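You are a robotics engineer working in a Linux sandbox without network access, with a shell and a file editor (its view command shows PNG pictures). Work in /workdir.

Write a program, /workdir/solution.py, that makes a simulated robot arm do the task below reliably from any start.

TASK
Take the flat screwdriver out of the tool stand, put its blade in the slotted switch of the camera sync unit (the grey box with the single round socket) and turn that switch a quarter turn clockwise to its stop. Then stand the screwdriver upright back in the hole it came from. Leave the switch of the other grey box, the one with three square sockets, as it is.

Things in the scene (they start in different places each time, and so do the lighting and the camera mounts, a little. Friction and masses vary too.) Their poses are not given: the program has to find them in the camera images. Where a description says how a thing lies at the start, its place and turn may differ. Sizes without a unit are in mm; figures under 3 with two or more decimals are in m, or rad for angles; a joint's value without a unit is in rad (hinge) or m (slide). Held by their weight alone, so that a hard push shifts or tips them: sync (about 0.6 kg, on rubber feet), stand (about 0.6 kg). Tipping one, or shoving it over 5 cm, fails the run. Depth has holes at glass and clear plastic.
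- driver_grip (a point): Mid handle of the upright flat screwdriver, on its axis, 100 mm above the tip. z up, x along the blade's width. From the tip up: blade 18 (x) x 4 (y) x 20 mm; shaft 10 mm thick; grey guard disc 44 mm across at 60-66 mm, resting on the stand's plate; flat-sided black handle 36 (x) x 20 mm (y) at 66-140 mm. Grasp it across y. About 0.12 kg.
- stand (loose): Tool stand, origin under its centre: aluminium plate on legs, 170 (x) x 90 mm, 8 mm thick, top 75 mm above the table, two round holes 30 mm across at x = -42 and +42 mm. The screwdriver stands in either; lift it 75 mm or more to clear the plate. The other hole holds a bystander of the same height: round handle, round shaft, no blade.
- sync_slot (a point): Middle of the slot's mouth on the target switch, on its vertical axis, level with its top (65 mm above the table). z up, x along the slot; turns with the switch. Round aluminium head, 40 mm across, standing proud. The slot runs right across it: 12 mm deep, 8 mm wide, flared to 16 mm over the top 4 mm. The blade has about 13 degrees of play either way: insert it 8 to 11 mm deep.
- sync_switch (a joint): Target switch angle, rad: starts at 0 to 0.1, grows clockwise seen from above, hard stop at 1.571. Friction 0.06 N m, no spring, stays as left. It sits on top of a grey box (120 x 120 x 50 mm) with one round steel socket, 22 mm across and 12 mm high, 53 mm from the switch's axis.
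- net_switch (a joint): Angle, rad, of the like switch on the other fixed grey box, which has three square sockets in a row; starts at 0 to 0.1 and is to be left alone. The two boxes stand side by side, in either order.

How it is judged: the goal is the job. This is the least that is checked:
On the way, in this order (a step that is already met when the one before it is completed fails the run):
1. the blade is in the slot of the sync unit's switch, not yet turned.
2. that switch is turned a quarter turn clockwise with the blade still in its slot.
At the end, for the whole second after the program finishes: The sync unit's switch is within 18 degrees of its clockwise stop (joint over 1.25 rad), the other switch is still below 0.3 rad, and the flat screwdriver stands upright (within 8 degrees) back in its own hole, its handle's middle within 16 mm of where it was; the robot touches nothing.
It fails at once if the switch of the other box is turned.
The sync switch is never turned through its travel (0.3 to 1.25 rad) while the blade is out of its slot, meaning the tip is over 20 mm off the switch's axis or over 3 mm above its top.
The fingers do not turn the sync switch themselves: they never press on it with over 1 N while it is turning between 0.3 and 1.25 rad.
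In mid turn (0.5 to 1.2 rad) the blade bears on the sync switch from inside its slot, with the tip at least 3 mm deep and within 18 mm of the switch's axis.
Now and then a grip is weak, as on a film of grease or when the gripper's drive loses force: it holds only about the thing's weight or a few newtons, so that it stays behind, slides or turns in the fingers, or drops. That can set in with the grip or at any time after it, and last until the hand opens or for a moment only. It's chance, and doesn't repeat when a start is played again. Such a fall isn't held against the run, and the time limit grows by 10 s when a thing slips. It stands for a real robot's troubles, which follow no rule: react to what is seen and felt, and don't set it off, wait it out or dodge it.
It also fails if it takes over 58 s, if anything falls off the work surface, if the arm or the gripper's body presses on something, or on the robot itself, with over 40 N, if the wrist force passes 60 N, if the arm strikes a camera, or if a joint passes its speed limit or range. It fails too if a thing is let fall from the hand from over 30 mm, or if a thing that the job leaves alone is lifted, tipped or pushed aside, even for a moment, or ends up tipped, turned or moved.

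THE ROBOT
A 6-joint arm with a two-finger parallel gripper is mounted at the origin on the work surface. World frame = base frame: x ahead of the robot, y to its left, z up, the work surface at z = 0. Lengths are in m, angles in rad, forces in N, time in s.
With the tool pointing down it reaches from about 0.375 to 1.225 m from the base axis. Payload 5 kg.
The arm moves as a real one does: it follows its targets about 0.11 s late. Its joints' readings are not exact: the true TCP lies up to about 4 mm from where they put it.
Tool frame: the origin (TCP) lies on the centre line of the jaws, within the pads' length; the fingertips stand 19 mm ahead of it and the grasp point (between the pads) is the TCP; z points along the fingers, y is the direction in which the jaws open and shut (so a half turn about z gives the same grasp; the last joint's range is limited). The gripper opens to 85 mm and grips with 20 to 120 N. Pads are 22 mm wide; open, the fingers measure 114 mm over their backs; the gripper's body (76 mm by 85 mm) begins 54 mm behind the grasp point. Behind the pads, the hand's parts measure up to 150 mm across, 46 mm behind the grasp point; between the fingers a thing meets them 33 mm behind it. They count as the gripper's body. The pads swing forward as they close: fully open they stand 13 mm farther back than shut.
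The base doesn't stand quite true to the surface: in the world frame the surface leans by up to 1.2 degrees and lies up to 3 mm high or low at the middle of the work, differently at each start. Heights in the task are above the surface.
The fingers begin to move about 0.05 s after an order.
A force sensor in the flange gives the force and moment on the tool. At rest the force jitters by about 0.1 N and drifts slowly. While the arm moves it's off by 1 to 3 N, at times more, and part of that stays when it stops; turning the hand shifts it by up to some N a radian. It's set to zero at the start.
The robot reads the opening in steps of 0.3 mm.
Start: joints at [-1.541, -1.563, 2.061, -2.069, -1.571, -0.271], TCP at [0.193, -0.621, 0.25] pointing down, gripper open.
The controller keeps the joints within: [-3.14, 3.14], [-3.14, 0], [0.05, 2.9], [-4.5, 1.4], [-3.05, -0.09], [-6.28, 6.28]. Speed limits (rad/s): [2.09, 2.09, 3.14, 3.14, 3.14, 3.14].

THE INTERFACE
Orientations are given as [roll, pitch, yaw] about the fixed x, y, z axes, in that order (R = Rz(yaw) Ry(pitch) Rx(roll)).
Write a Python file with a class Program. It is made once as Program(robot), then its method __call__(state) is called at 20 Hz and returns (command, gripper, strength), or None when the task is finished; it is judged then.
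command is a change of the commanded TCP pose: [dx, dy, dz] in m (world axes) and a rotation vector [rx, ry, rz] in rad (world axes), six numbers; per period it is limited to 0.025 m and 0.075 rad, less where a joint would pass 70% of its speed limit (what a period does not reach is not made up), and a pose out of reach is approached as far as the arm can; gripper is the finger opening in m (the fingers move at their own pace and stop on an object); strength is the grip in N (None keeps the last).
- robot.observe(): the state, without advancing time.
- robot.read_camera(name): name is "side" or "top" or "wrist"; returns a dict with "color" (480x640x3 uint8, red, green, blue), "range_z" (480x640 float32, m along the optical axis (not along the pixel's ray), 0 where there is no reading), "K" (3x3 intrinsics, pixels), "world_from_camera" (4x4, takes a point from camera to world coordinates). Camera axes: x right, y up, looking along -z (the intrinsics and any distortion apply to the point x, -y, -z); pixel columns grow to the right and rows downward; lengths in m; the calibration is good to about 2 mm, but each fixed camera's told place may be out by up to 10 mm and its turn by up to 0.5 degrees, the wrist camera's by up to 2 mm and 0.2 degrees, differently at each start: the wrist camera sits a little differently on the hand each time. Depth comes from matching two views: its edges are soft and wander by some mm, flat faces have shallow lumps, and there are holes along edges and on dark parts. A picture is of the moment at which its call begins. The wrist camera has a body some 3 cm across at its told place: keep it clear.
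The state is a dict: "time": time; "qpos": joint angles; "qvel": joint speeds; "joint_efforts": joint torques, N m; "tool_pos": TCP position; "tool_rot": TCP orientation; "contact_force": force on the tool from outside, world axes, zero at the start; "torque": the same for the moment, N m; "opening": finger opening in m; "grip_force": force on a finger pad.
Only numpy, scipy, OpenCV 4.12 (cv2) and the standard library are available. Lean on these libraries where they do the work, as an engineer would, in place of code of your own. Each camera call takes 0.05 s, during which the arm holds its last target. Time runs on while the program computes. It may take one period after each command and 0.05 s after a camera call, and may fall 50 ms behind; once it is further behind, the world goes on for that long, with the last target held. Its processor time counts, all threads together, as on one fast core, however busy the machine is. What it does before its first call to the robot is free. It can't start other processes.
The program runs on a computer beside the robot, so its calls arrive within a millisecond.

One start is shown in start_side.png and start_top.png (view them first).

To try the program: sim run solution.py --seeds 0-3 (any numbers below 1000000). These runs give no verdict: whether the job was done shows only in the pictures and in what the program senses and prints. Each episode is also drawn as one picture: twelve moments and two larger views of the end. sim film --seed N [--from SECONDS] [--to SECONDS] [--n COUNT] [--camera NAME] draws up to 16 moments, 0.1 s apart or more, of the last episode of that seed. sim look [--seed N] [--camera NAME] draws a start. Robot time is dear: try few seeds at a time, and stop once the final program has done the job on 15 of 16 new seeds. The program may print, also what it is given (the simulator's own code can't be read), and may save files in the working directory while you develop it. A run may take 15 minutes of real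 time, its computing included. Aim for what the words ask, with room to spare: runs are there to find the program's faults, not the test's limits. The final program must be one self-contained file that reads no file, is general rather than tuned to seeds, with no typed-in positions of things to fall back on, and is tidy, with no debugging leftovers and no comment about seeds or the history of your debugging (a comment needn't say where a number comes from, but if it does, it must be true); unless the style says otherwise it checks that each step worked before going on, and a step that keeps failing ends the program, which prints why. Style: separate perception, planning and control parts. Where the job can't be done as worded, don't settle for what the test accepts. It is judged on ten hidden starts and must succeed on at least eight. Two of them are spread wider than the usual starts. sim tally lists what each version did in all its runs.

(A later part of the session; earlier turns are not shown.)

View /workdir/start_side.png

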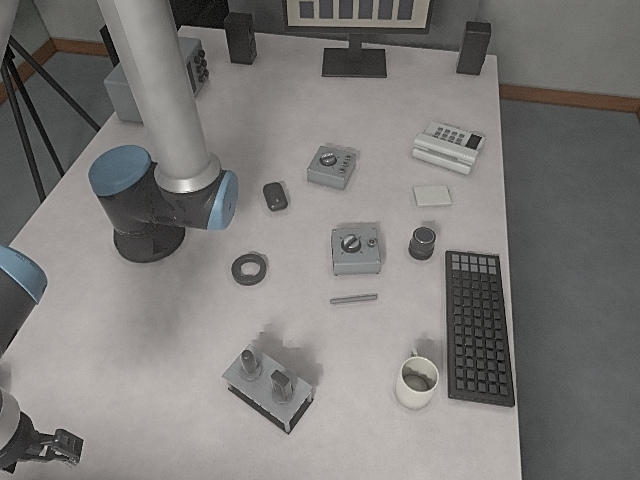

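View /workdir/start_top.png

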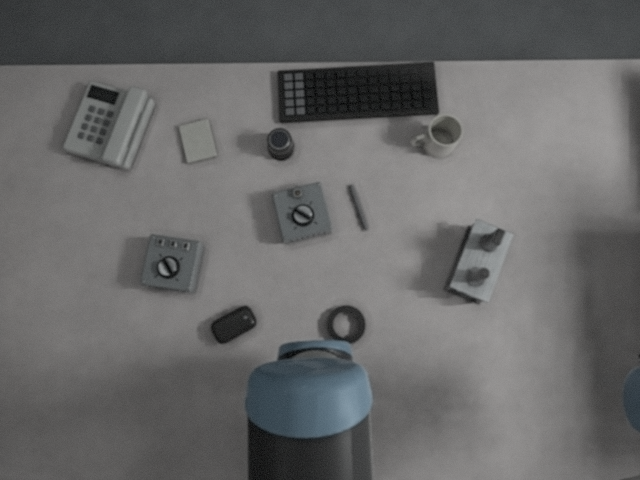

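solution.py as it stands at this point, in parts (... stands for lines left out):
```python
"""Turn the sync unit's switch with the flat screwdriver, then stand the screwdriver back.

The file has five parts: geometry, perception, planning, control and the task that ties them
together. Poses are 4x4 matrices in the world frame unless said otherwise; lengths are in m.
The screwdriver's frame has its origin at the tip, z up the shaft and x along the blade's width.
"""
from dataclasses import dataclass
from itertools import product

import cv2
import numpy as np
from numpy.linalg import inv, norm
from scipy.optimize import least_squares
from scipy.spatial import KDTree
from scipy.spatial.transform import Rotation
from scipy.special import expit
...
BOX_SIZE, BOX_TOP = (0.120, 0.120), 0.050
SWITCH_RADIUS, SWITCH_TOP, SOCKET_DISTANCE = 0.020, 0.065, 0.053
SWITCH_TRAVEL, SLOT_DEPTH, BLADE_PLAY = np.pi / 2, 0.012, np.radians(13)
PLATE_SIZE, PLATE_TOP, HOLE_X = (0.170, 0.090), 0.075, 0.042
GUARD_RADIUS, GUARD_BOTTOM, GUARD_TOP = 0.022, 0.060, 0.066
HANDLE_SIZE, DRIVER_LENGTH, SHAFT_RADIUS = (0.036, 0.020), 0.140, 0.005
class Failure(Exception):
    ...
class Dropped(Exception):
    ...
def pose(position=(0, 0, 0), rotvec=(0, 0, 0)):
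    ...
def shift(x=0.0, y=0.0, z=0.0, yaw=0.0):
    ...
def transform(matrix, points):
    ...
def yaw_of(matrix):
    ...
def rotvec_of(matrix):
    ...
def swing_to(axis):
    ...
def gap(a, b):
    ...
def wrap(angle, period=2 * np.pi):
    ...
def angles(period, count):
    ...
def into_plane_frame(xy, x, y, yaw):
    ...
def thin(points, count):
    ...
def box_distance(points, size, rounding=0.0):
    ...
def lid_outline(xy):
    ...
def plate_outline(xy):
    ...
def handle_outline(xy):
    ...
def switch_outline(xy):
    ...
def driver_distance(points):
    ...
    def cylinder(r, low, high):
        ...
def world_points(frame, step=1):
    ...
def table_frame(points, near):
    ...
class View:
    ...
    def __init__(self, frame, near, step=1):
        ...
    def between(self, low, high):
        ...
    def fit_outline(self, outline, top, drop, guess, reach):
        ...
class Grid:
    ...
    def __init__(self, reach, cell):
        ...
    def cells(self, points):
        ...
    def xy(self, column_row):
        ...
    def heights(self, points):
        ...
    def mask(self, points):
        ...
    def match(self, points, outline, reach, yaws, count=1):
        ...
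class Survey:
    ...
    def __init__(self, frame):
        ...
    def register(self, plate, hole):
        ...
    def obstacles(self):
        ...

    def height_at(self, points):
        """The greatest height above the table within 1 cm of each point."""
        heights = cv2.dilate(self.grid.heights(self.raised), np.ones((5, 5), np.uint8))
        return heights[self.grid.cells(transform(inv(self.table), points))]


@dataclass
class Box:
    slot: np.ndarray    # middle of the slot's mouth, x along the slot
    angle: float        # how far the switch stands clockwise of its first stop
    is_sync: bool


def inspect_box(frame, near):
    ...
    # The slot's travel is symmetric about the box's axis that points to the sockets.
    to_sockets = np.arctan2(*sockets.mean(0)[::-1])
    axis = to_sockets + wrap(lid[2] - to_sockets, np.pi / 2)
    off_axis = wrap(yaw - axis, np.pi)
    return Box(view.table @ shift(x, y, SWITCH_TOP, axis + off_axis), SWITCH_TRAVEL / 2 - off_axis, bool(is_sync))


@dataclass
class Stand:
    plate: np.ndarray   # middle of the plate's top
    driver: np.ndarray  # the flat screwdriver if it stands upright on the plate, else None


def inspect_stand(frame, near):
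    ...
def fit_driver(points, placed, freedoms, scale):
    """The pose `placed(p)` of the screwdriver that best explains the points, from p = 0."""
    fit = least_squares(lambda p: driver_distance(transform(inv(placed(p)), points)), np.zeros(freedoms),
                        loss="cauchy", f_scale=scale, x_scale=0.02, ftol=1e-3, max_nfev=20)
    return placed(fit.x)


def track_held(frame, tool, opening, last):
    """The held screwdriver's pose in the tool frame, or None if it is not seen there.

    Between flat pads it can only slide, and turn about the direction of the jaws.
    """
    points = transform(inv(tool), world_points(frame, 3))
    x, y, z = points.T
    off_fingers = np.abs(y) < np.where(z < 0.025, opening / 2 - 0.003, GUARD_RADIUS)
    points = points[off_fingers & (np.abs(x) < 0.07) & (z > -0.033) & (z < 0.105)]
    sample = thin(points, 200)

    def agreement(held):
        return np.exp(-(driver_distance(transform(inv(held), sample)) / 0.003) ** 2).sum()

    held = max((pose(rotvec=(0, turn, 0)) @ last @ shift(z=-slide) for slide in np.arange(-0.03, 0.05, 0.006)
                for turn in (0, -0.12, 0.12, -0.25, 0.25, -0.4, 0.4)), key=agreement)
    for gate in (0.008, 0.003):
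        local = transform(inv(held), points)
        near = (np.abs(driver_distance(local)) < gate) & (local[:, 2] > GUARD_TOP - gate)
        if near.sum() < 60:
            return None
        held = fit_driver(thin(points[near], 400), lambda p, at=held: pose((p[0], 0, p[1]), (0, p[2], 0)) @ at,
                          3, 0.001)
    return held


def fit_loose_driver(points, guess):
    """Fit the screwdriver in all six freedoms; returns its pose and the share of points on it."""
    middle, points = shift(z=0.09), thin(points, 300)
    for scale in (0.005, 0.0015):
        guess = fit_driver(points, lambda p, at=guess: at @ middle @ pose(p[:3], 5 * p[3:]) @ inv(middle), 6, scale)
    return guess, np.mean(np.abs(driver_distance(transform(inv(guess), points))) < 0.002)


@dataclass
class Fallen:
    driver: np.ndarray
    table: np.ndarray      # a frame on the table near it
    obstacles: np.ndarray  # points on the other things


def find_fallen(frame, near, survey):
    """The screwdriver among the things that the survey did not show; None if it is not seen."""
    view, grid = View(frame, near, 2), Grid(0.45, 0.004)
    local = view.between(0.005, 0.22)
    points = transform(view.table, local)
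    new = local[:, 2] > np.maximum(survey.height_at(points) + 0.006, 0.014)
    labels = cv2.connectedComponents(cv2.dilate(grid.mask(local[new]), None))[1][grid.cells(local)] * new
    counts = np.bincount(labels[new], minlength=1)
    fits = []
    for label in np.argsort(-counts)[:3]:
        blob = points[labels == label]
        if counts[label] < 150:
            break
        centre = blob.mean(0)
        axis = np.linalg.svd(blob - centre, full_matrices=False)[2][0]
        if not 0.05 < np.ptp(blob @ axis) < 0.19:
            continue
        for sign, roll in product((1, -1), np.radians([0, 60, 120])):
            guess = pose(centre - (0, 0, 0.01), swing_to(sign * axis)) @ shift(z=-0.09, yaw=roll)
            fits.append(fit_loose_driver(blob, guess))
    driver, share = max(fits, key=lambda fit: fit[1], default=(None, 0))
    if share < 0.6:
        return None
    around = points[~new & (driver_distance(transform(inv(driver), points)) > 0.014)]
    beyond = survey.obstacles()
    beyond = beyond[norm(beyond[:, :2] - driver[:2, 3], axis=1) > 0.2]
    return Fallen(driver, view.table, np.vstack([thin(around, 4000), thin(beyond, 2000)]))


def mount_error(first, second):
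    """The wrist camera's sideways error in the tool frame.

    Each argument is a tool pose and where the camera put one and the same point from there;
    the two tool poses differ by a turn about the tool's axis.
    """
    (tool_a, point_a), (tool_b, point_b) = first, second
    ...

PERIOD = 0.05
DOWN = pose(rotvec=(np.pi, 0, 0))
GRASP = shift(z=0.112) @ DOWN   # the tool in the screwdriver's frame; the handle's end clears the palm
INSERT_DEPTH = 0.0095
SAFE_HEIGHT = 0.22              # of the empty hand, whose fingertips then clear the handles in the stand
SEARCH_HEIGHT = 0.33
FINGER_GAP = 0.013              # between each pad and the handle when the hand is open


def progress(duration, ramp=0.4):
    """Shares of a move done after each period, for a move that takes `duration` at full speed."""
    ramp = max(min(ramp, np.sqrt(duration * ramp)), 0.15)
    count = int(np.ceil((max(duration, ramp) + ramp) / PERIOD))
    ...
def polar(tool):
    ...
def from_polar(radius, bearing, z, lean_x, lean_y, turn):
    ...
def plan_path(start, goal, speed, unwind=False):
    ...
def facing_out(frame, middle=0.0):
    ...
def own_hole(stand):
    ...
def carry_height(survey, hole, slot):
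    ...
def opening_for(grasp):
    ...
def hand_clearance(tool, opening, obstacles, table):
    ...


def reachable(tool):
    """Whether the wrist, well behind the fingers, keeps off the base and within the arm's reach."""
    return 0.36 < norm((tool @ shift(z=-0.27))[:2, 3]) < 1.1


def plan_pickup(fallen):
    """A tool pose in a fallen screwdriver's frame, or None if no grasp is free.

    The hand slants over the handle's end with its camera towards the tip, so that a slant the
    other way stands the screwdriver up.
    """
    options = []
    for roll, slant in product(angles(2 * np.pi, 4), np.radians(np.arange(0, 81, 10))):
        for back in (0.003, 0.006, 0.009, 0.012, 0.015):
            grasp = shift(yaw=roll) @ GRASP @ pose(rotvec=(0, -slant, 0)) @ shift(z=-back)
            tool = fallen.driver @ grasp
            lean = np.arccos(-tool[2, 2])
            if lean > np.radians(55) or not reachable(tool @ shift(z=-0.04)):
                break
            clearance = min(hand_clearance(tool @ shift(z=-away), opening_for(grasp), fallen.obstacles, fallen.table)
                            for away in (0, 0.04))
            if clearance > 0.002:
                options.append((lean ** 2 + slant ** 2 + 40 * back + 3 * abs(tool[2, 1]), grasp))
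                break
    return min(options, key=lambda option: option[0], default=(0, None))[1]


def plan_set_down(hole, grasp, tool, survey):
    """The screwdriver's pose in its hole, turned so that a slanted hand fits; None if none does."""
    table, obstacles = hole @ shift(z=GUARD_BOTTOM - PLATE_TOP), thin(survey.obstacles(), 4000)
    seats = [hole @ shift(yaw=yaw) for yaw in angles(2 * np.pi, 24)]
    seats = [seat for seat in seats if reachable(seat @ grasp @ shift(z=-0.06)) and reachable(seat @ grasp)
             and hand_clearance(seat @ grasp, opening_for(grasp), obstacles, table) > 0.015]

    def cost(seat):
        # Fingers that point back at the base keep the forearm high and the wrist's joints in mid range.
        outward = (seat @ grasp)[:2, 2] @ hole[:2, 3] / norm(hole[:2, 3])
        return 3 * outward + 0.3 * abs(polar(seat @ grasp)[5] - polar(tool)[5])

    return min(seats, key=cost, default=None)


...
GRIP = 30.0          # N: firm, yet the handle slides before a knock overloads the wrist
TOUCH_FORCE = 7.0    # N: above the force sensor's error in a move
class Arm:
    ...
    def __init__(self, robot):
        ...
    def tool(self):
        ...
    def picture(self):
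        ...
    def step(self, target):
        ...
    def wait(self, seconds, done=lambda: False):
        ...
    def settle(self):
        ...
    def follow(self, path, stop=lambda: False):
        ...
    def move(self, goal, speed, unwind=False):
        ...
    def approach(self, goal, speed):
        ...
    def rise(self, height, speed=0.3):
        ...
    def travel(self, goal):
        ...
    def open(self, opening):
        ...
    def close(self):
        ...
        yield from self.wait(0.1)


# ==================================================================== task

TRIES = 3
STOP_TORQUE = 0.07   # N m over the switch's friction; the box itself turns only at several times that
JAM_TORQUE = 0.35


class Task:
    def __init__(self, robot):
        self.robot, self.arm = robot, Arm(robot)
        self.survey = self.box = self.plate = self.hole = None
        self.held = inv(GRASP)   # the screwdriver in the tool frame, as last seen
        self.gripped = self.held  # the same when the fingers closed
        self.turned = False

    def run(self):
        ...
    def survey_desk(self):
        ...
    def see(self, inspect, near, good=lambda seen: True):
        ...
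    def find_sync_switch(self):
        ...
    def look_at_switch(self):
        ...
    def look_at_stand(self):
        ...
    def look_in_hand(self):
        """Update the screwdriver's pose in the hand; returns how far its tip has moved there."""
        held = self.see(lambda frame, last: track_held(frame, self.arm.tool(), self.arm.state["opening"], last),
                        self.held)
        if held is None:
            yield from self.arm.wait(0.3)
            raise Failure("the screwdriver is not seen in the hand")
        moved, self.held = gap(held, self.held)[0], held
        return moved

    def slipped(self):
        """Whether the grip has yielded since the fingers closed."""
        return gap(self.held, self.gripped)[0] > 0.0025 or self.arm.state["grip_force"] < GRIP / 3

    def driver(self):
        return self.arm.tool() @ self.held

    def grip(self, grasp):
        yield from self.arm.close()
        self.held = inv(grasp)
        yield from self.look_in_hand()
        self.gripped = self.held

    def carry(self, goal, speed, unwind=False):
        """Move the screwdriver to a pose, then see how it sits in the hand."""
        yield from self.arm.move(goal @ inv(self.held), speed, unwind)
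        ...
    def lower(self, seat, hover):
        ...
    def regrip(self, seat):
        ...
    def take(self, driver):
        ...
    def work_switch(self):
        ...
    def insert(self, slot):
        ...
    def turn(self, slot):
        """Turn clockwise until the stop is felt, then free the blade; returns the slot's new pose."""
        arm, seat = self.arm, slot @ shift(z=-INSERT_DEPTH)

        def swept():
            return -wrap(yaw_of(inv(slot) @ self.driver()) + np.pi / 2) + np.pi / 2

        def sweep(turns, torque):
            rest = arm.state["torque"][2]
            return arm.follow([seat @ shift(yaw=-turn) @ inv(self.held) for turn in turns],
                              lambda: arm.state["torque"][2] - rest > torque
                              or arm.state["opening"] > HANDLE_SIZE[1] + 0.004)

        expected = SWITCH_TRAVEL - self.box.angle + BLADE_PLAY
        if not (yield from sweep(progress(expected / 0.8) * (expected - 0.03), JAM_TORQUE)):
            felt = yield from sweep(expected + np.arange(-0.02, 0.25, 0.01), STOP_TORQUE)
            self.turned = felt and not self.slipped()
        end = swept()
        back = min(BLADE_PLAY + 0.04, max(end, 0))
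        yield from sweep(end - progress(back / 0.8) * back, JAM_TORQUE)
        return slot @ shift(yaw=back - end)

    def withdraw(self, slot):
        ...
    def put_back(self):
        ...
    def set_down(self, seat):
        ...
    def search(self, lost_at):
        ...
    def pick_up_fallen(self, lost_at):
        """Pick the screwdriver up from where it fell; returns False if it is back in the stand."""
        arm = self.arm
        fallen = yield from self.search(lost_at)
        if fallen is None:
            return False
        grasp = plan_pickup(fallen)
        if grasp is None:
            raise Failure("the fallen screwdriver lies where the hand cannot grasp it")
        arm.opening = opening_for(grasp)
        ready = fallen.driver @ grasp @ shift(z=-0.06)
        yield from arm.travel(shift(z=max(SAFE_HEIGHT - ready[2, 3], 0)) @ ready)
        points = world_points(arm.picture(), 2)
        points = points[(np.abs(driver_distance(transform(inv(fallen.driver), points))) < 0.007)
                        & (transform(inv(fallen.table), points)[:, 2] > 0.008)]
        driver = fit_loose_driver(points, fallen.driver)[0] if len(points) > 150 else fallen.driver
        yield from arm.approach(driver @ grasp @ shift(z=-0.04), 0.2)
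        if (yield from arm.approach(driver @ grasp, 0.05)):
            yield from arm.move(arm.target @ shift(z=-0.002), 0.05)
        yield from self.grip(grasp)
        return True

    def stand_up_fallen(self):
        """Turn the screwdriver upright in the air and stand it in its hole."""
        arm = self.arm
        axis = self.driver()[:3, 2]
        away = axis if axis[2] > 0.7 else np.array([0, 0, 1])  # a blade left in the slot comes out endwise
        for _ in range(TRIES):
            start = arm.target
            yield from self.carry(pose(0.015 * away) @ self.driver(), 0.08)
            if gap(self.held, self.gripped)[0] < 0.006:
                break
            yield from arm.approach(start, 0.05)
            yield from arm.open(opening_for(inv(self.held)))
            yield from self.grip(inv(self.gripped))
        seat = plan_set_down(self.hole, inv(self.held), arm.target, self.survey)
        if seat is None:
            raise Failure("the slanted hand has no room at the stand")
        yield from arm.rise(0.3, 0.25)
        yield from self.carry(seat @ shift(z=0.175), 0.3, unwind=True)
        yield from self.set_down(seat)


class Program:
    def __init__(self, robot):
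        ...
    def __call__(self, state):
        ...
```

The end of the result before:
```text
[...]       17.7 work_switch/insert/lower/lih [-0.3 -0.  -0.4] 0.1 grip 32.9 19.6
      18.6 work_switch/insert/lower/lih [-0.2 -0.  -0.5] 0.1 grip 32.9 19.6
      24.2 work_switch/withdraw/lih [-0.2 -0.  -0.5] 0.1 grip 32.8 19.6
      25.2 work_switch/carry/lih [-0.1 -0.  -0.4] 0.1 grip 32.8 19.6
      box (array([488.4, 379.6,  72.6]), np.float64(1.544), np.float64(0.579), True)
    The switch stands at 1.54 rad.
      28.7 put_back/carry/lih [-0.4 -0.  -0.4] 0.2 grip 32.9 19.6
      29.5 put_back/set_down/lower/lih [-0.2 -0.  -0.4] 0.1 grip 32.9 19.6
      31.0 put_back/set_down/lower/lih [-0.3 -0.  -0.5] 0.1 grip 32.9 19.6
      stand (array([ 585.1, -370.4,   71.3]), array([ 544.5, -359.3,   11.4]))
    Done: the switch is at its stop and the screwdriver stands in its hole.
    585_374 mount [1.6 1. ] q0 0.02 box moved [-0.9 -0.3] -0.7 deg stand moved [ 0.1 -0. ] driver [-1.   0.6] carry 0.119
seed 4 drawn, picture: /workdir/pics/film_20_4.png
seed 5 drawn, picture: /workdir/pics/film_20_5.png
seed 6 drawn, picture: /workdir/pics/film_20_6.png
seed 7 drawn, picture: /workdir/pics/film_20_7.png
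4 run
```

```bash
cd /workdir; cat > t3.py <<'E'
import pickle,glob,sys,numpy as np,cv2
ims=[]
for n in sys.argv[1:]:
    log,fr,_=pickle.load(open(f'data/run_{n}.pkl','rb'))
    L=[l for l in log if l['ph'].endswith('turn')]
    im=np.full((300,1500,3),255,np.uint8);t=np.array([l['time'] for l in L]);x=(t-t[0])*130
    M=np.array([l['torque'][2] for l in L]);Y=np.unwrap([l['tool_rot'][2] for l in L]);F=np.array([l['contact_force'] for l in L])
    for y,col in((220-(M-M[0])*600,(0,0,0)),(290+(Y-Y[0])*140,(255,0,0)),(150-(F-F[0])[:,0]*8,(0,0,255)),(150-(F-F[0])[:,1]*8,(0,160,0))): cv2.polylines(im,[np.c_[x,y].astype(np.int32)],False,col)
    ims.append(im);print(n,'swept',(Y[0]-Y.min()).round(3),'peak',(M.max()-M[0]).round(3))
    if n=='395_214':
        for l,y,m in list(zip(L,Y,M))[45:75]: print(round(l['time'],2),round(Y[0]-y,3),round(m-M[0],3))
cv2.imwrite('v0.png',np.vstack(ims))
E
python3 t3.py 490_304 634_249 395_214 585_374
```

View /workdir/v0.png

```text
490_304 swept 1.857 peak 0.056
634_249 swept 1.866 peak 0.032
395_214 swept 1.817 peak 0.421
15.9 1.495 0.34
15.95 1.532 0.355
16.0 1.562 0.337
16.05 1.558 0.323
16.1 1.545 0.31
16.15 1.538 0.306
16.2 1.535 0.298
16.25 1.533 0.295
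16.3 1.533 0.306
16.35 1.532 0.3
16.4 1.531 0.286
16.45 1.527 0.295
16.5 1.52 0.284
16.55 1.508 0.273
16.6 1.492 0.274
16.65 1.471 0.276
16.7 1.445 0.276
16.75 1.416 0.28
16.8 1.385 0.283
16.85 1.356 0.271
16.9 1.331 0.262
16.95 1.309 0.257
17.0 1.293 0.253
17.05 1.28 0.261
17.1 1.273 0.25
17.15 1.269 0.253
17.2 1.267 0.25
20.88 1.244 0.249
20.98 1.244 0.251
21.02 1.245 0.251
585_374 swept 1.918 peak 0.065
```

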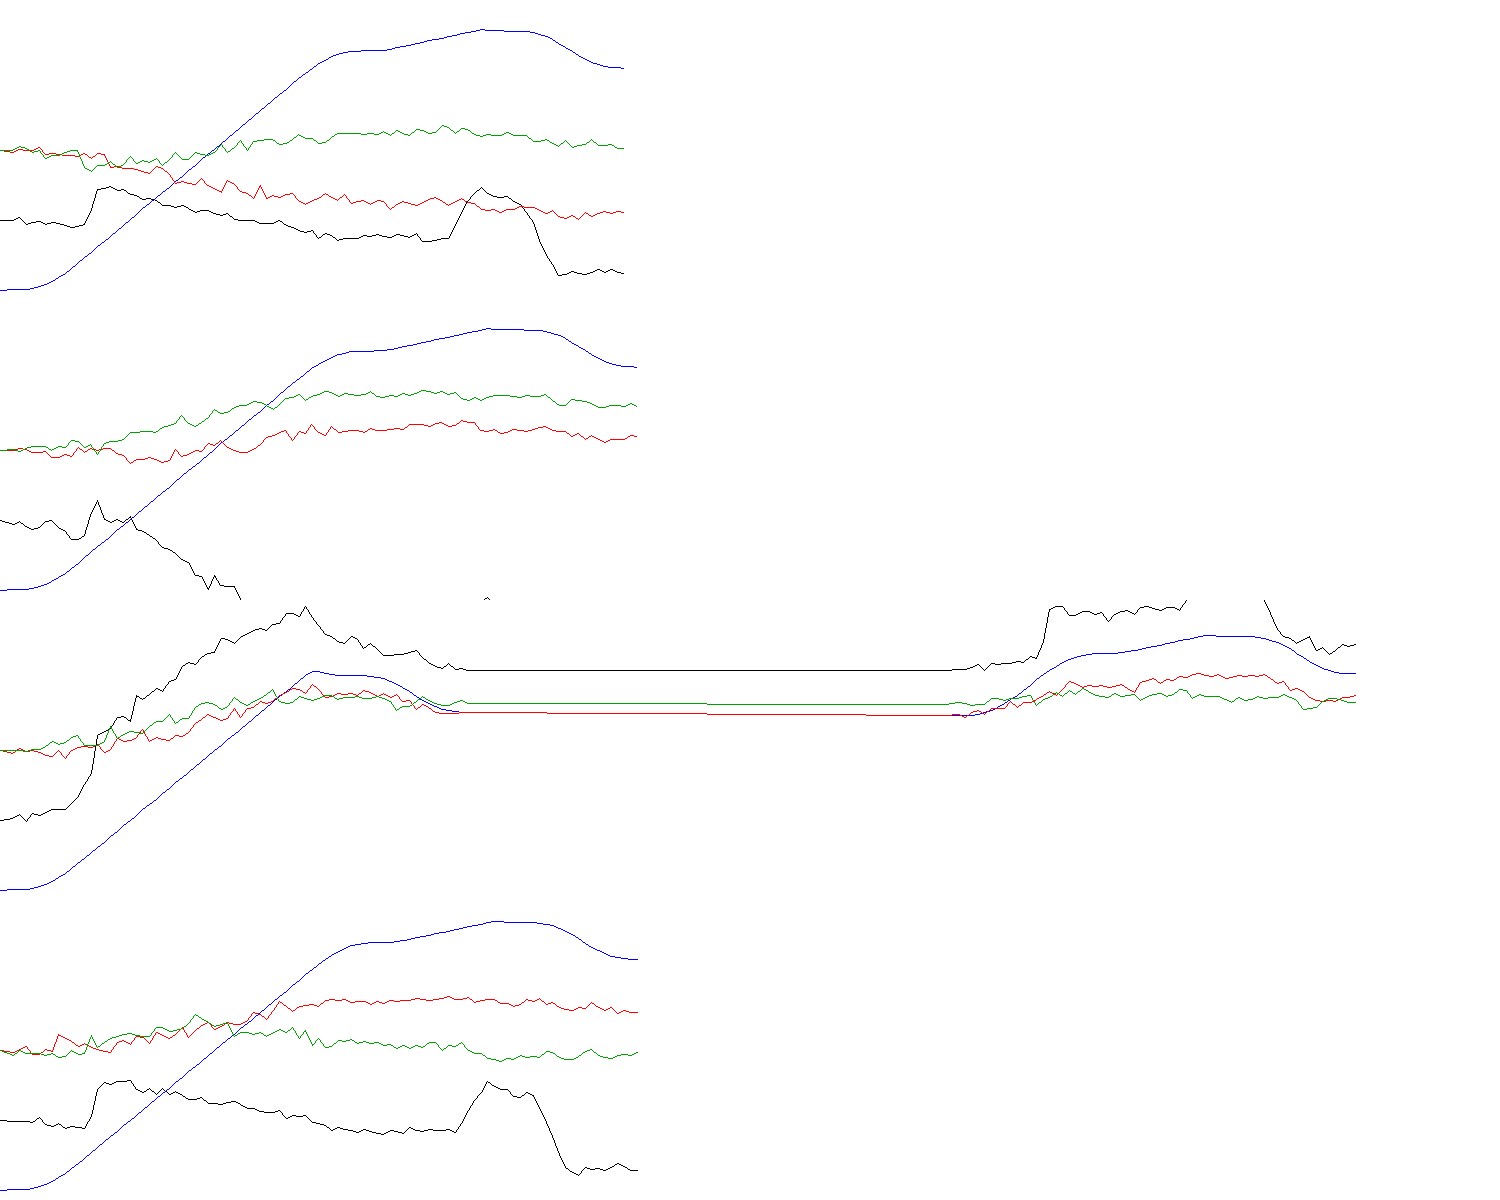

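```bash
cd /workdir; python3 - <<'E'
s=open('solution.py').read()
old=s[s.index("        def sweep(turns, torque):"):s.index("        return slot @ shift(yaw=back - end)")]
new='''        def sweep(turns, rise, periods):
            # The torque reading drifts as the hand turns, so only a quick rise counts as resistance.
            recent = deque([arm.state["torque"][2]], maxlen=periods)

            def resisted():
                recent.append(arm.state["torque"][2])
                return recent[-1] - min(recent) > rise or arm.state["opening"] > HANDLE_SIZE[1] + 0.004

            return arm.follow([seat @ shift(yaw=-turn) @ inv(self.held) for turn in turns], resisted)

        expected = SWITCH_TRAVEL - self.box.angle + BLADE_PLAY
        if not (yield from sweep(progress(expected / 0.8) * expected, JAM_TORQUE, 5)):
            felt = yield from sweep(expected + np.arange(0.01, 0.28, 0.01), STOP_TORQUE, 9)
            self.turned = felt and not self.slipped()
        end = swept()
        back = min(BLADE_PLAY + 0.08, max(end, 0))
        yield from sweep(end - progress(back / 0.8) * back, JAM_TORQUE, 5)
'''
s=s.replace(old,new).replace("from dataclasses","from collections import deque\nfrom dataclasses").replace("JAM_TORQUE = 0.35","JAM_TORQUE = 0.2")
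open('solution.py','w').write(s)
E
cat > mk.sh <<'E'
cat solution.py tail.py > dev.py; echo "VERB=${V:-False}" >> dev.py
[ -n "$1" ] && cat >> dev.py <<F
PLAN=$1
def DROP(arm,ph,S={'n':0,'left':0}):
    if S['left']:
        S['left']-=1
        if not S['left'] and arm.holding: arm.opening=0.0
    if PLAN and ph==PLAN[0][0]:
        S['n']+=1
        if S['n']==PLAN[0][1]:
            _,_,S['left'],arm.opening=PLAN.pop(0); S['n']=0; print('  INJECT',round(arm.state['time'],2),ph)
    return
    yield
F
true
E
V=True sh mk.sh "[('work_switch/carry',22,5,0.03)]"; sim run dev.py --seeds 8-9
```

```text
seed 8: ran (15.86 s, 0.61 s of it while the program computed)
  peaks (forces smoothed over 0.04 s; joint_speed as a share of its limit): {'wrist_N': 1.96, 'joint_speed': 0.43}
  printed:
      box (array([446.5,  69.9,  65.5]), np.float64(0.024), np.float64(0.985), True)
      box (array([445.6,  67.9,  65.4]), np.float64(0.035), np.float64(0.983), True)
      stand (array([ 516. , -273.5,   75.5]), array([ 475.4, -266.2,   16. ]))
      8.8 take/grip/lih [-0.3 -0.  -0.9] -0.0 grip 34.1 19.6
      9.6 take/carry/lih [-0.4 -0.  -0.9] 0.1 grip 33.9 19.6
      10.7 take/carry/lih [-0.2 -0.  -0.8] -0.0 grip 33.9 19.6
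      INJECT 11.81 work_switch/carry
    The screwdriver left the fingers; looking for it.
    Stopped: the fallen screwdriver lies where the hand cannot grasp it.
    515_284 mount [1.4 0.8] q0 0.02 box moved [0. 0.] 0.0 deg stand moved [0. 0.] driver [0. 0.] carry 0.118
    grip changes [(11.91, 'work_switch/carry', 0.0, 25.6)]
seed 9: ran (16.86 s, 0.71 s of it while the program computed)
  peaks (forces smoothed over 0.04 s; joint_speed as a share of its limit): {'wrist_N': 2.84, 'joint_speed': 0.43}
  printed:
      box (array([624.7, -22.5,  61.6]), np.float64(0.022), np.float64(1.142), False)
      box (array([601.4, 196.3,  60.4]), np.float64(0.084), np.float64(0.974), True)
      box (array([602.2, 195. ,  60.2]), np.float64(0.081), np.float64(0.984), True)
      stand (array([ 588.7, -299. ,   74. ]), array([ 623. , -323.5,   13.5]))
      10.1 take/grip/lih [0.  0.  0.7] 0.0 grip 33.2 19.6
      10.8 take/carry/lih [-0.3  0.   0.7] 0.2 grip 33.0 19.6
      12.0 take/carry/lih [-0.1  0.   0.7] 0.1 grip 33.0 19.6
      INJECT 13.07 work_switch/carry
    The screwdriver left the fingers; looking for it.
    Stopped: the fallen screwdriver lies where the hand cannot grasp it.
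    600_304 mount [ 1.  -0.5] q0 0.08 box moved [0. 0.] 0.0 deg stand moved [0. 0.] driver [0. 0.] carry 0.116
    grip changes [(13.17, 'work_switch/carry', 0.0, 25.6)]
seed 8 drawn, picture: /workdir/pics/film_22_8.png
seed 9 drawn, picture: /workdir/pics/film_22_9.png
2 run
```

```bash
cd /workdir; cat > t4.py <<'E'
from solution import *
import pickle,sys
np.set_printoptions(precision=3,suppress=True,linewidth=170)
def load(n):
    log,fr,sv=pickle.load(open(f'data/run_{n}.pkl','rb'))
    S=Survey.__new__(Survey);S.__dict__=sv;S.grid=Grid(0.7,0.005);return log,fr,S
def proj(f,P):
    Q=transform(inv(f['world_from_camera']),P);K=f['K'];return np.c_[K[0,2]+K[0,0]*Q[:,0]/-Q[:,2],K[1,2]-K[1,1]*Q[:,1]/-Q[:,2]].astype(np.int32)
def draw(f,D,im):
    for z in(0.066,0.14):
        cv2.polylines(im,[proj(f,transform(D,np.array([[.018,.01,z],[-.018,.01,z],[-.018,-.01,z],[.018,-.01,z]])))],True,(0,255,0))
    cv2.polylines(im,[proj(f,transform(D,np.array([[0,0,0],[0,0,.14]])))],False,(0,0,255))
if __name__=='__main__':
  ims=[]
  for n in sys.argv[1:]:
    log,fr,S=load(n)
    f=[f for f in fr if 'search' in f['name']][-1]
    F=find_fallen(f,f['T'],S);im=f['color'][...,::-1].copy()
    if F:
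        print(F.driver);draw(f,F.driver,im)
        for p in proj(f,F.obstacles): cv2.circle(im,tuple(map(int,p)),0,(255,0,0))
        print(plan_pickup(F))
    ims.append(im)
  cv2.imwrite('v0.png',np.hstack(ims))
E
python3 t4.py 515_284 600_304
```

View /workdir/v0.png

```text
[[ 0.767 -0.588 -0.255  0.494]
 [ 0.181 -0.183  0.966 -0.006]
 [-0.615 -0.788 -0.034  0.075]
 [ 0.     0.     0.     1.   ]]
None
[[ 0.526 -0.746 -0.409  0.751]
 [-0.245  0.327 -0.913  0.197]
 [ 0.814  0.58  -0.011  0.017]
 [ 0.     0.     0.     1.   ]]
None
```

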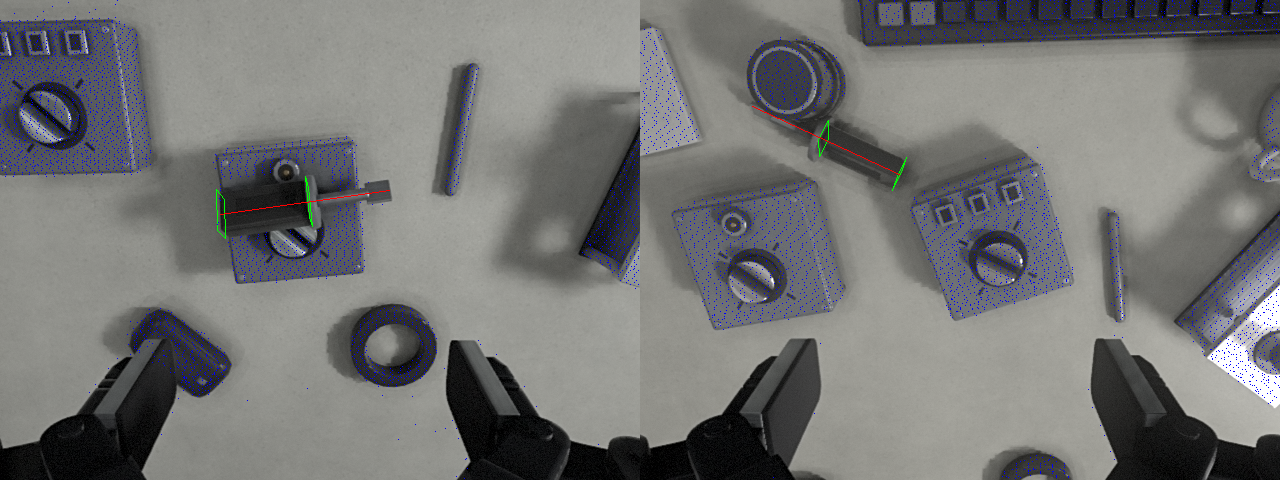

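```bash
cd /workdir; python3 - <<'E'
s=open('solution.py').read()
def rep(a,b,new):
    global s
    i=s.index(a);j=s.index(b,i);s=s[:i]+new+s[j:]
rep("def track_held(","@dataclass\nclass Fallen",'''def fit_loose_driver(points, guess):
    """Fit the screwdriver in all six freedoms; returns its pose and the share of points on it."""
    middle, points = shift(z=0.09), thin(points, 300)
    for scale in (0.005, 0.0015):
        guess = fit_driver(points, lambda p, at=guess: at @ middle @ pose(p[:3], 5 * p[3:]) @ inv(middle), 6, scale)
    return guess, np.mean(np.abs(driver_distance(transform(inv(guess), points))) < 0.002)


def points_in_hand(frame, tool, opening, last):
    """Points in the tool frame about the screwdriver's last pose there, less those on the fingers."""
    points = transform(inv(tool), world_points(frame, 3))
    x, y, z = points.T
    on_hand = (z < -0.033) | ((np.abs(x) < 0.022) & (z < 0.025) & (np.abs(y) > opening / 2 - 0.003))
    local = transform(inv(last), points)
    return points[~on_hand & (np.abs(y) < 0.03) & (norm(local[:, :2], axis=1) < 0.05) & (local[:, 2] > 0.01)]


def track_held(points, last, square):
    """The held screwdriver's pose in the tool frame, or None if it is not seen there.

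    Gripped `square` on its flat sides, it can only slide, and turn about the direction of the jaws.
    """
    sample = thin(points, 200)

    def agreement(held):
        return np.exp(-(driver_distance(transform(inv(held), sample)) / 0.003) ** 2).sum()

    held = max((pose(rotvec=(0, turn, 0)) @ last @ shift(z=-slide) for slide in np.arange(-0.03, 0.05, 0.006)
                for turn in (0, -0.12, 0.12, -0.25, 0.25, -0.4, 0.4)), key=agreement)
    for gate in (0.008, 0.003):
        local = transform(inv(held), points)
        near = np.abs(driver_distance(local)) < gate
        if square:
            near &= local[:, 2] > GUARD_TOP - gate  # keeps the plate and the switch out of the fit
        if near.sum() < 60:
            return None
        if square:
            held = fit_driver(thin(points[near], 400),
                              lambda p, at=held: pose((p[0], 0, p[1]), (0, p[2], 0)) @ at, 3, 0.001)
        else:
            held, _ = max((fit_loose_driver(points[near], held @ shift(yaw=roll)) for roll in (0, -0.7, 0.7)),
                          key=lambda fit: fit[1])
    return held


''')
rep("def plan_pickup(","def plan_set_down",'''def plan_pickup(fallen):
    """A tool pose in a fallen screwdriver's frame, or None if no grasp is free.

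    The hand slants over the handle's end with its camera towards the tip, so that a slant the
    other way stands the screwdriver up.
    """
    handle_end = np.array([(x * HANDLE_SIZE[0] / 2, y * HANDLE_SIZE[1] / 2, DRIVER_LENGTH)
                           for x, y in product((-1, 1), repeat=2)])
    options = []
    for roll, slant, along in product(angles(2 * np.pi, 24), np.radians(np.arange(0, 81, 10)), (0.112, 0.098)):
        grasp = shift(z=along, yaw=roll) @ DOWN @ pose(rotvec=(0, -slant, 0))
        tool = fallen.driver @ grasp
        lean, jaw_slope = np.arccos(np.clip(-tool[2, 2], -1, 1)), abs(tool[2, 1])
        if lean < np.radians(55) and jaw_slope < 0.5 and reachable(tool @ shift(z=-0.05)):
            cost = lean ** 2 + slant ** 2 + jaw_slope + abs(wrap(roll, np.pi / 2))
            options += [(cost + 40 * back, grasp @ shift(z=-back)) for back in (0.002, 0.005, 0.008, 0.011, 0.014)]
    for _, grasp in sorted(options, key=lambda option: option[0]):
        if transform(inv(grasp), handle_end)[:, 2].min() > -PALM and all(
                hand_clearance(fallen.driver @ grasp @ shift(z=-away), opening_for(grasp),
                               fallen.obstacles, fallen.table) > 0.002 for away in (0, 0.02, 0.04)):
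            return grasp
    return None


''')
s=s.replace("FINGER_GAP = 0.013              # between each pad and the handle when the hand is open","FINGER_GAP = 0.011              # between each pad and the handle when the hand is open\nPALM = 0.031                    # how far a thing may reach in behind the grasp point")
s=s.replace('''        held = self.see(lambda frame, last: track_held(frame, self.arm.tool(), self.arm.state["opening"], last),
                        self.held)
''','''        def track(frame, last):
            points = points_in_hand(frame, self.arm.tool(), self.arm.state["opening"], last)
            return track_held(points, last, self.square)

        held = self.see(track, self.held)
''')
s=s.replace('''    def grip(self, grasp):
        yield from self.arm.close()
        self.held = inv(grasp)
''','''    def grip(self, grasp, square=True):
        yield from self.arm.close()
        self.held, self.square = inv(grasp), square
''')
s=s.replace('''        self.held = inv(GRASP)   # the screwdriver in the tool frame, as last seen
        self.gripped = self.held  # the same when the fingers closed
''','''        self.held = inv(GRASP)    # the screwdriver in the tool frame, as last seen
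        self.gripped = self.held  # the same when the fingers closed
        self.square = True        # whether the pads lie on the handle's flat sides
''')
s=s.replace("yield from self.grip(grasp)\n","yield from self.grip(grasp, square=False)\n").replace("self.grip(inv(self.gripped))","self.grip(inv(self.gripped), square=False)")
open('solution.py','w').write(s)
E
python3 t4.py 515_284 600_304;  V=True sh mk.sh "[('work_switch/carry',22,5,0.03)]"; sim run dev.py --seeds 8-9
```

```text
[[ 0.767 -0.588 -0.255  0.494]
 [ 0.181 -0.183  0.966 -0.006]
 [-0.615 -0.788 -0.034  0.075]
 [ 0.     0.     0.     1.   ]]
[[-0.321 -0.866  0.383 -0.004]
 [-0.557  0.5    0.663 -0.007]
 [-0.766  0.    -0.643  0.119]
 [ 0.     0.     0.     1.   ]]
[[ 0.526 -0.746 -0.409  0.751]
 [-0.245  0.327 -0.913  0.197]
 [ 0.814  0.58  -0.011  0.017]
 [ 0.     0.     0.     1.   ]]
[[ 0.433  0.5   -0.75   0.006]
 [ 0.25  -0.866 -0.433  0.003]
 [-0.866  0.    -0.5    0.102]
 [ 0.     0.     0.     1.   ]]
seed 8: ran (54.07 s, 1.12 s of it while the program computed)
  peaks (forces smoothed over 0.04 s; joint_speed as a share of its limit): {'wrist_N': 3.92, 'joint_speed': 0.49}
  printed:
      box (array([446.6,  70. ,  65.5]), np.float64(0.025), np.float64(0.985), True)
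      box (array([445.6,  67.7,  65.3]), np.float64(0.028), np.float64(0.982), True)
      stand (array([ 516.2, -273.6,   75.5]), array([ 475.7, -266.4,   16. ]))
      8.8 take/grip/lih [-0.6 -0.  -0.8] 0.1 grip 35.1 19.6
      9.6 take/carry/lih [-0.7 -0.  -0.8] 0.1 grip 34.8 19.6
      10.7 take/carry/lih [-0.8 -0.  -0.8] 0.2 grip 34.8 19.6
      INJECT 11.81 work_switch/carry
    The screwdriver left the fingers; looking for it.
      19.5 pick_up_fallen/grip/lih [86.6  2.  25.4] -30.7 grip 30.0 38.6
      20.2 stand_up_fallen/carry/lih [85.4  1.1 23.9] -29.6 grip 30.2 38.6
      24.4 stand_up_fallen/carry/lih [86.7  2.1 25.4] -30.9 grip 30.3 38.6
      25.8 stand_up_fallen/set_down/lower/lih [86.4  1.3 25. ] -30.4 grip 30.3 38.6
      27.2 stand_up_fallen/set_down/lower/lih [86.7 -0.  25.4] -29.6 grip 30.4 38.6
      stand (array([ 516.1, -273.7,   75.5]), array([ 474.7, -264.7,   16. ]))
      33.6 take/grip/lih [-1.  -0.  -0.9] -0.1 grip 32.8 19.6
      34.4 take/carry/lih [-1.2 -0.  -0.9] 0.0 grip 32.7 19.6
      35.5 take/carry/lih [-0.8 -0.  -0.9] -0.2 grip 32.7 19.6
      37.4 work_switch/carry/lih [-1.1 -0.  -0.9] 0.0 grip 32.6 19.6
      box (array([447.5,  68.5,  65.4]), np.float64(0.031), np.float64(0.984), True)
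      38.5 work_switch/insert/lower/lih [-1.  -0.  -0.9] -0.1 grip 32.6 19.6
      39.5 work_switch/insert/lower/lih [-1.1 -0.  -0.9] -0.0 grip 32.6 19.6
      44.8 work_switch/withdraw/lih [-1.4 -0.  -0.9] 0.2 grip 32.6 19.6
      45.8 work_switch/carry/lih [-1.2 -0.  -0.8] 0.0 grip 32.6 19.6
      box (array([447. ,  68.2,  65.4]), np.float64(1.547), np.float64(0.982), True)
    The switch stands at 1.55 rad.
      47.9 put_back/carry/lih [-1.4 -0.  -0.8] 0.2 grip 32.6 19.6
      48.7 put_back/set_down/lower/lih [-1.1 -0.  -0.8] 0.0 grip 32.6 19.6
      50.2 put_back/set_down/lower/lih [-1.4 -0.  -0.8] 0.1 grip 32.6 19.6
      stand (array([ 515.7, -273.8,   75.5]), array([ 474.6, -265.4,   16. ]))
    Done: the switch is at its stop and the screwdriver stands in its hole.
    515_284 mount [1.5 0.9] q0 0.03 box moved [-0.5 -0.3] -0.1 deg stand moved [-0.5 -0.3] driver [-1.1  1. ] carry 0.118
    grip changes [(11.91, 'work_switch/carry', 0.0, 25.6)]
seed 9: ran (16.71 s, 0.61 s of it while the program computed)
  peaks (forces smoothed over 0.04 s; joint_speed as a share of its limit): {'wrist_N': 2.84, 'joint_speed': 0.43}
  printed:
      box (array([624.7, -22.5,  61.6]), np.float64(0.018), np.float64(1.141), False)
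      box (array([601.5, 196.4,  60.4]), np.float64(0.077), np.float64(0.976), True)
      box (array([602.3, 195.1,  60.2]), np.float64(0.073), np.float64(0.98), True)
      stand (array([ 588.7, -299. ,   74. ]), array([ 623. , -323.6,   13.5]))
      10.0 take/grip/lih [-0.1  0.   0.7] -0.0 grip 33.9 19.6
      10.7 take/carry/lih [-0.2  0.   0.7] 0.0 grip 33.7 19.6
      11.9 take/carry/lih [0.1 0.  0.7] -0.1 grip 33.7 19.6
      INJECT 12.98 work_switch/carry
    The screwdriver left the fingers; looking for it.
    Stopped: the fallen screwdriver lies where the hand cannot grasp it.
    600_304 mount [ 1.  -0.5] q0 0.08 box moved [0. 0.] 0.0 deg stand moved [0. 0.] driver [0. 0.] carry 0.116
    grip changes [(13.08, 'work_switch/carry', 0.0, 25.6)]
seed 8 drawn, picture: /workdir/pics/film_24_8.png
seed 9 drawn, picture: /workdir/pics/film_24_9.png
2 run
```

```bash
cd /workdir; python3 t4.py 600_304; cp data/run_600_304.pkl data/run_fall1.pkl; cp data/run_515_284.pkl data/run_fall2.pkl; sim film --seed 8 --from 11.5 --to 33 --n 16
```

View /workdir/v0.png

```text
[[ 0.132 -0.981  0.141  0.66 ]
 [-0.704 -0.193 -0.683  0.185]
 [ 0.697 -0.009 -0.717  0.112]
 [ 0.     0.     0.     1.   ]]
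None
picture: /workdir/pics/part_0_8.png
```

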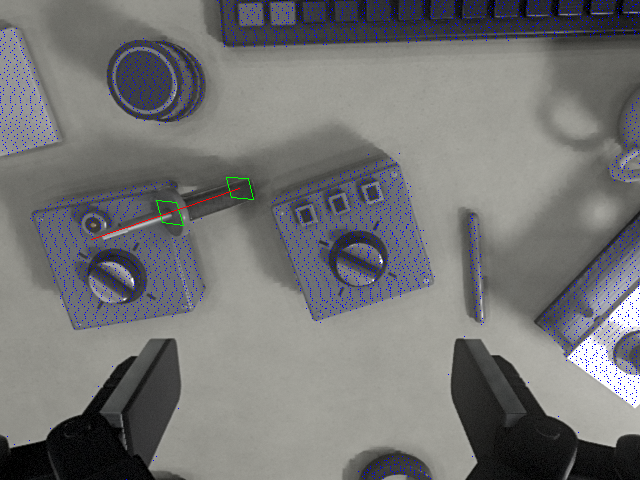

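View /workdir/pics/part_0_8.png

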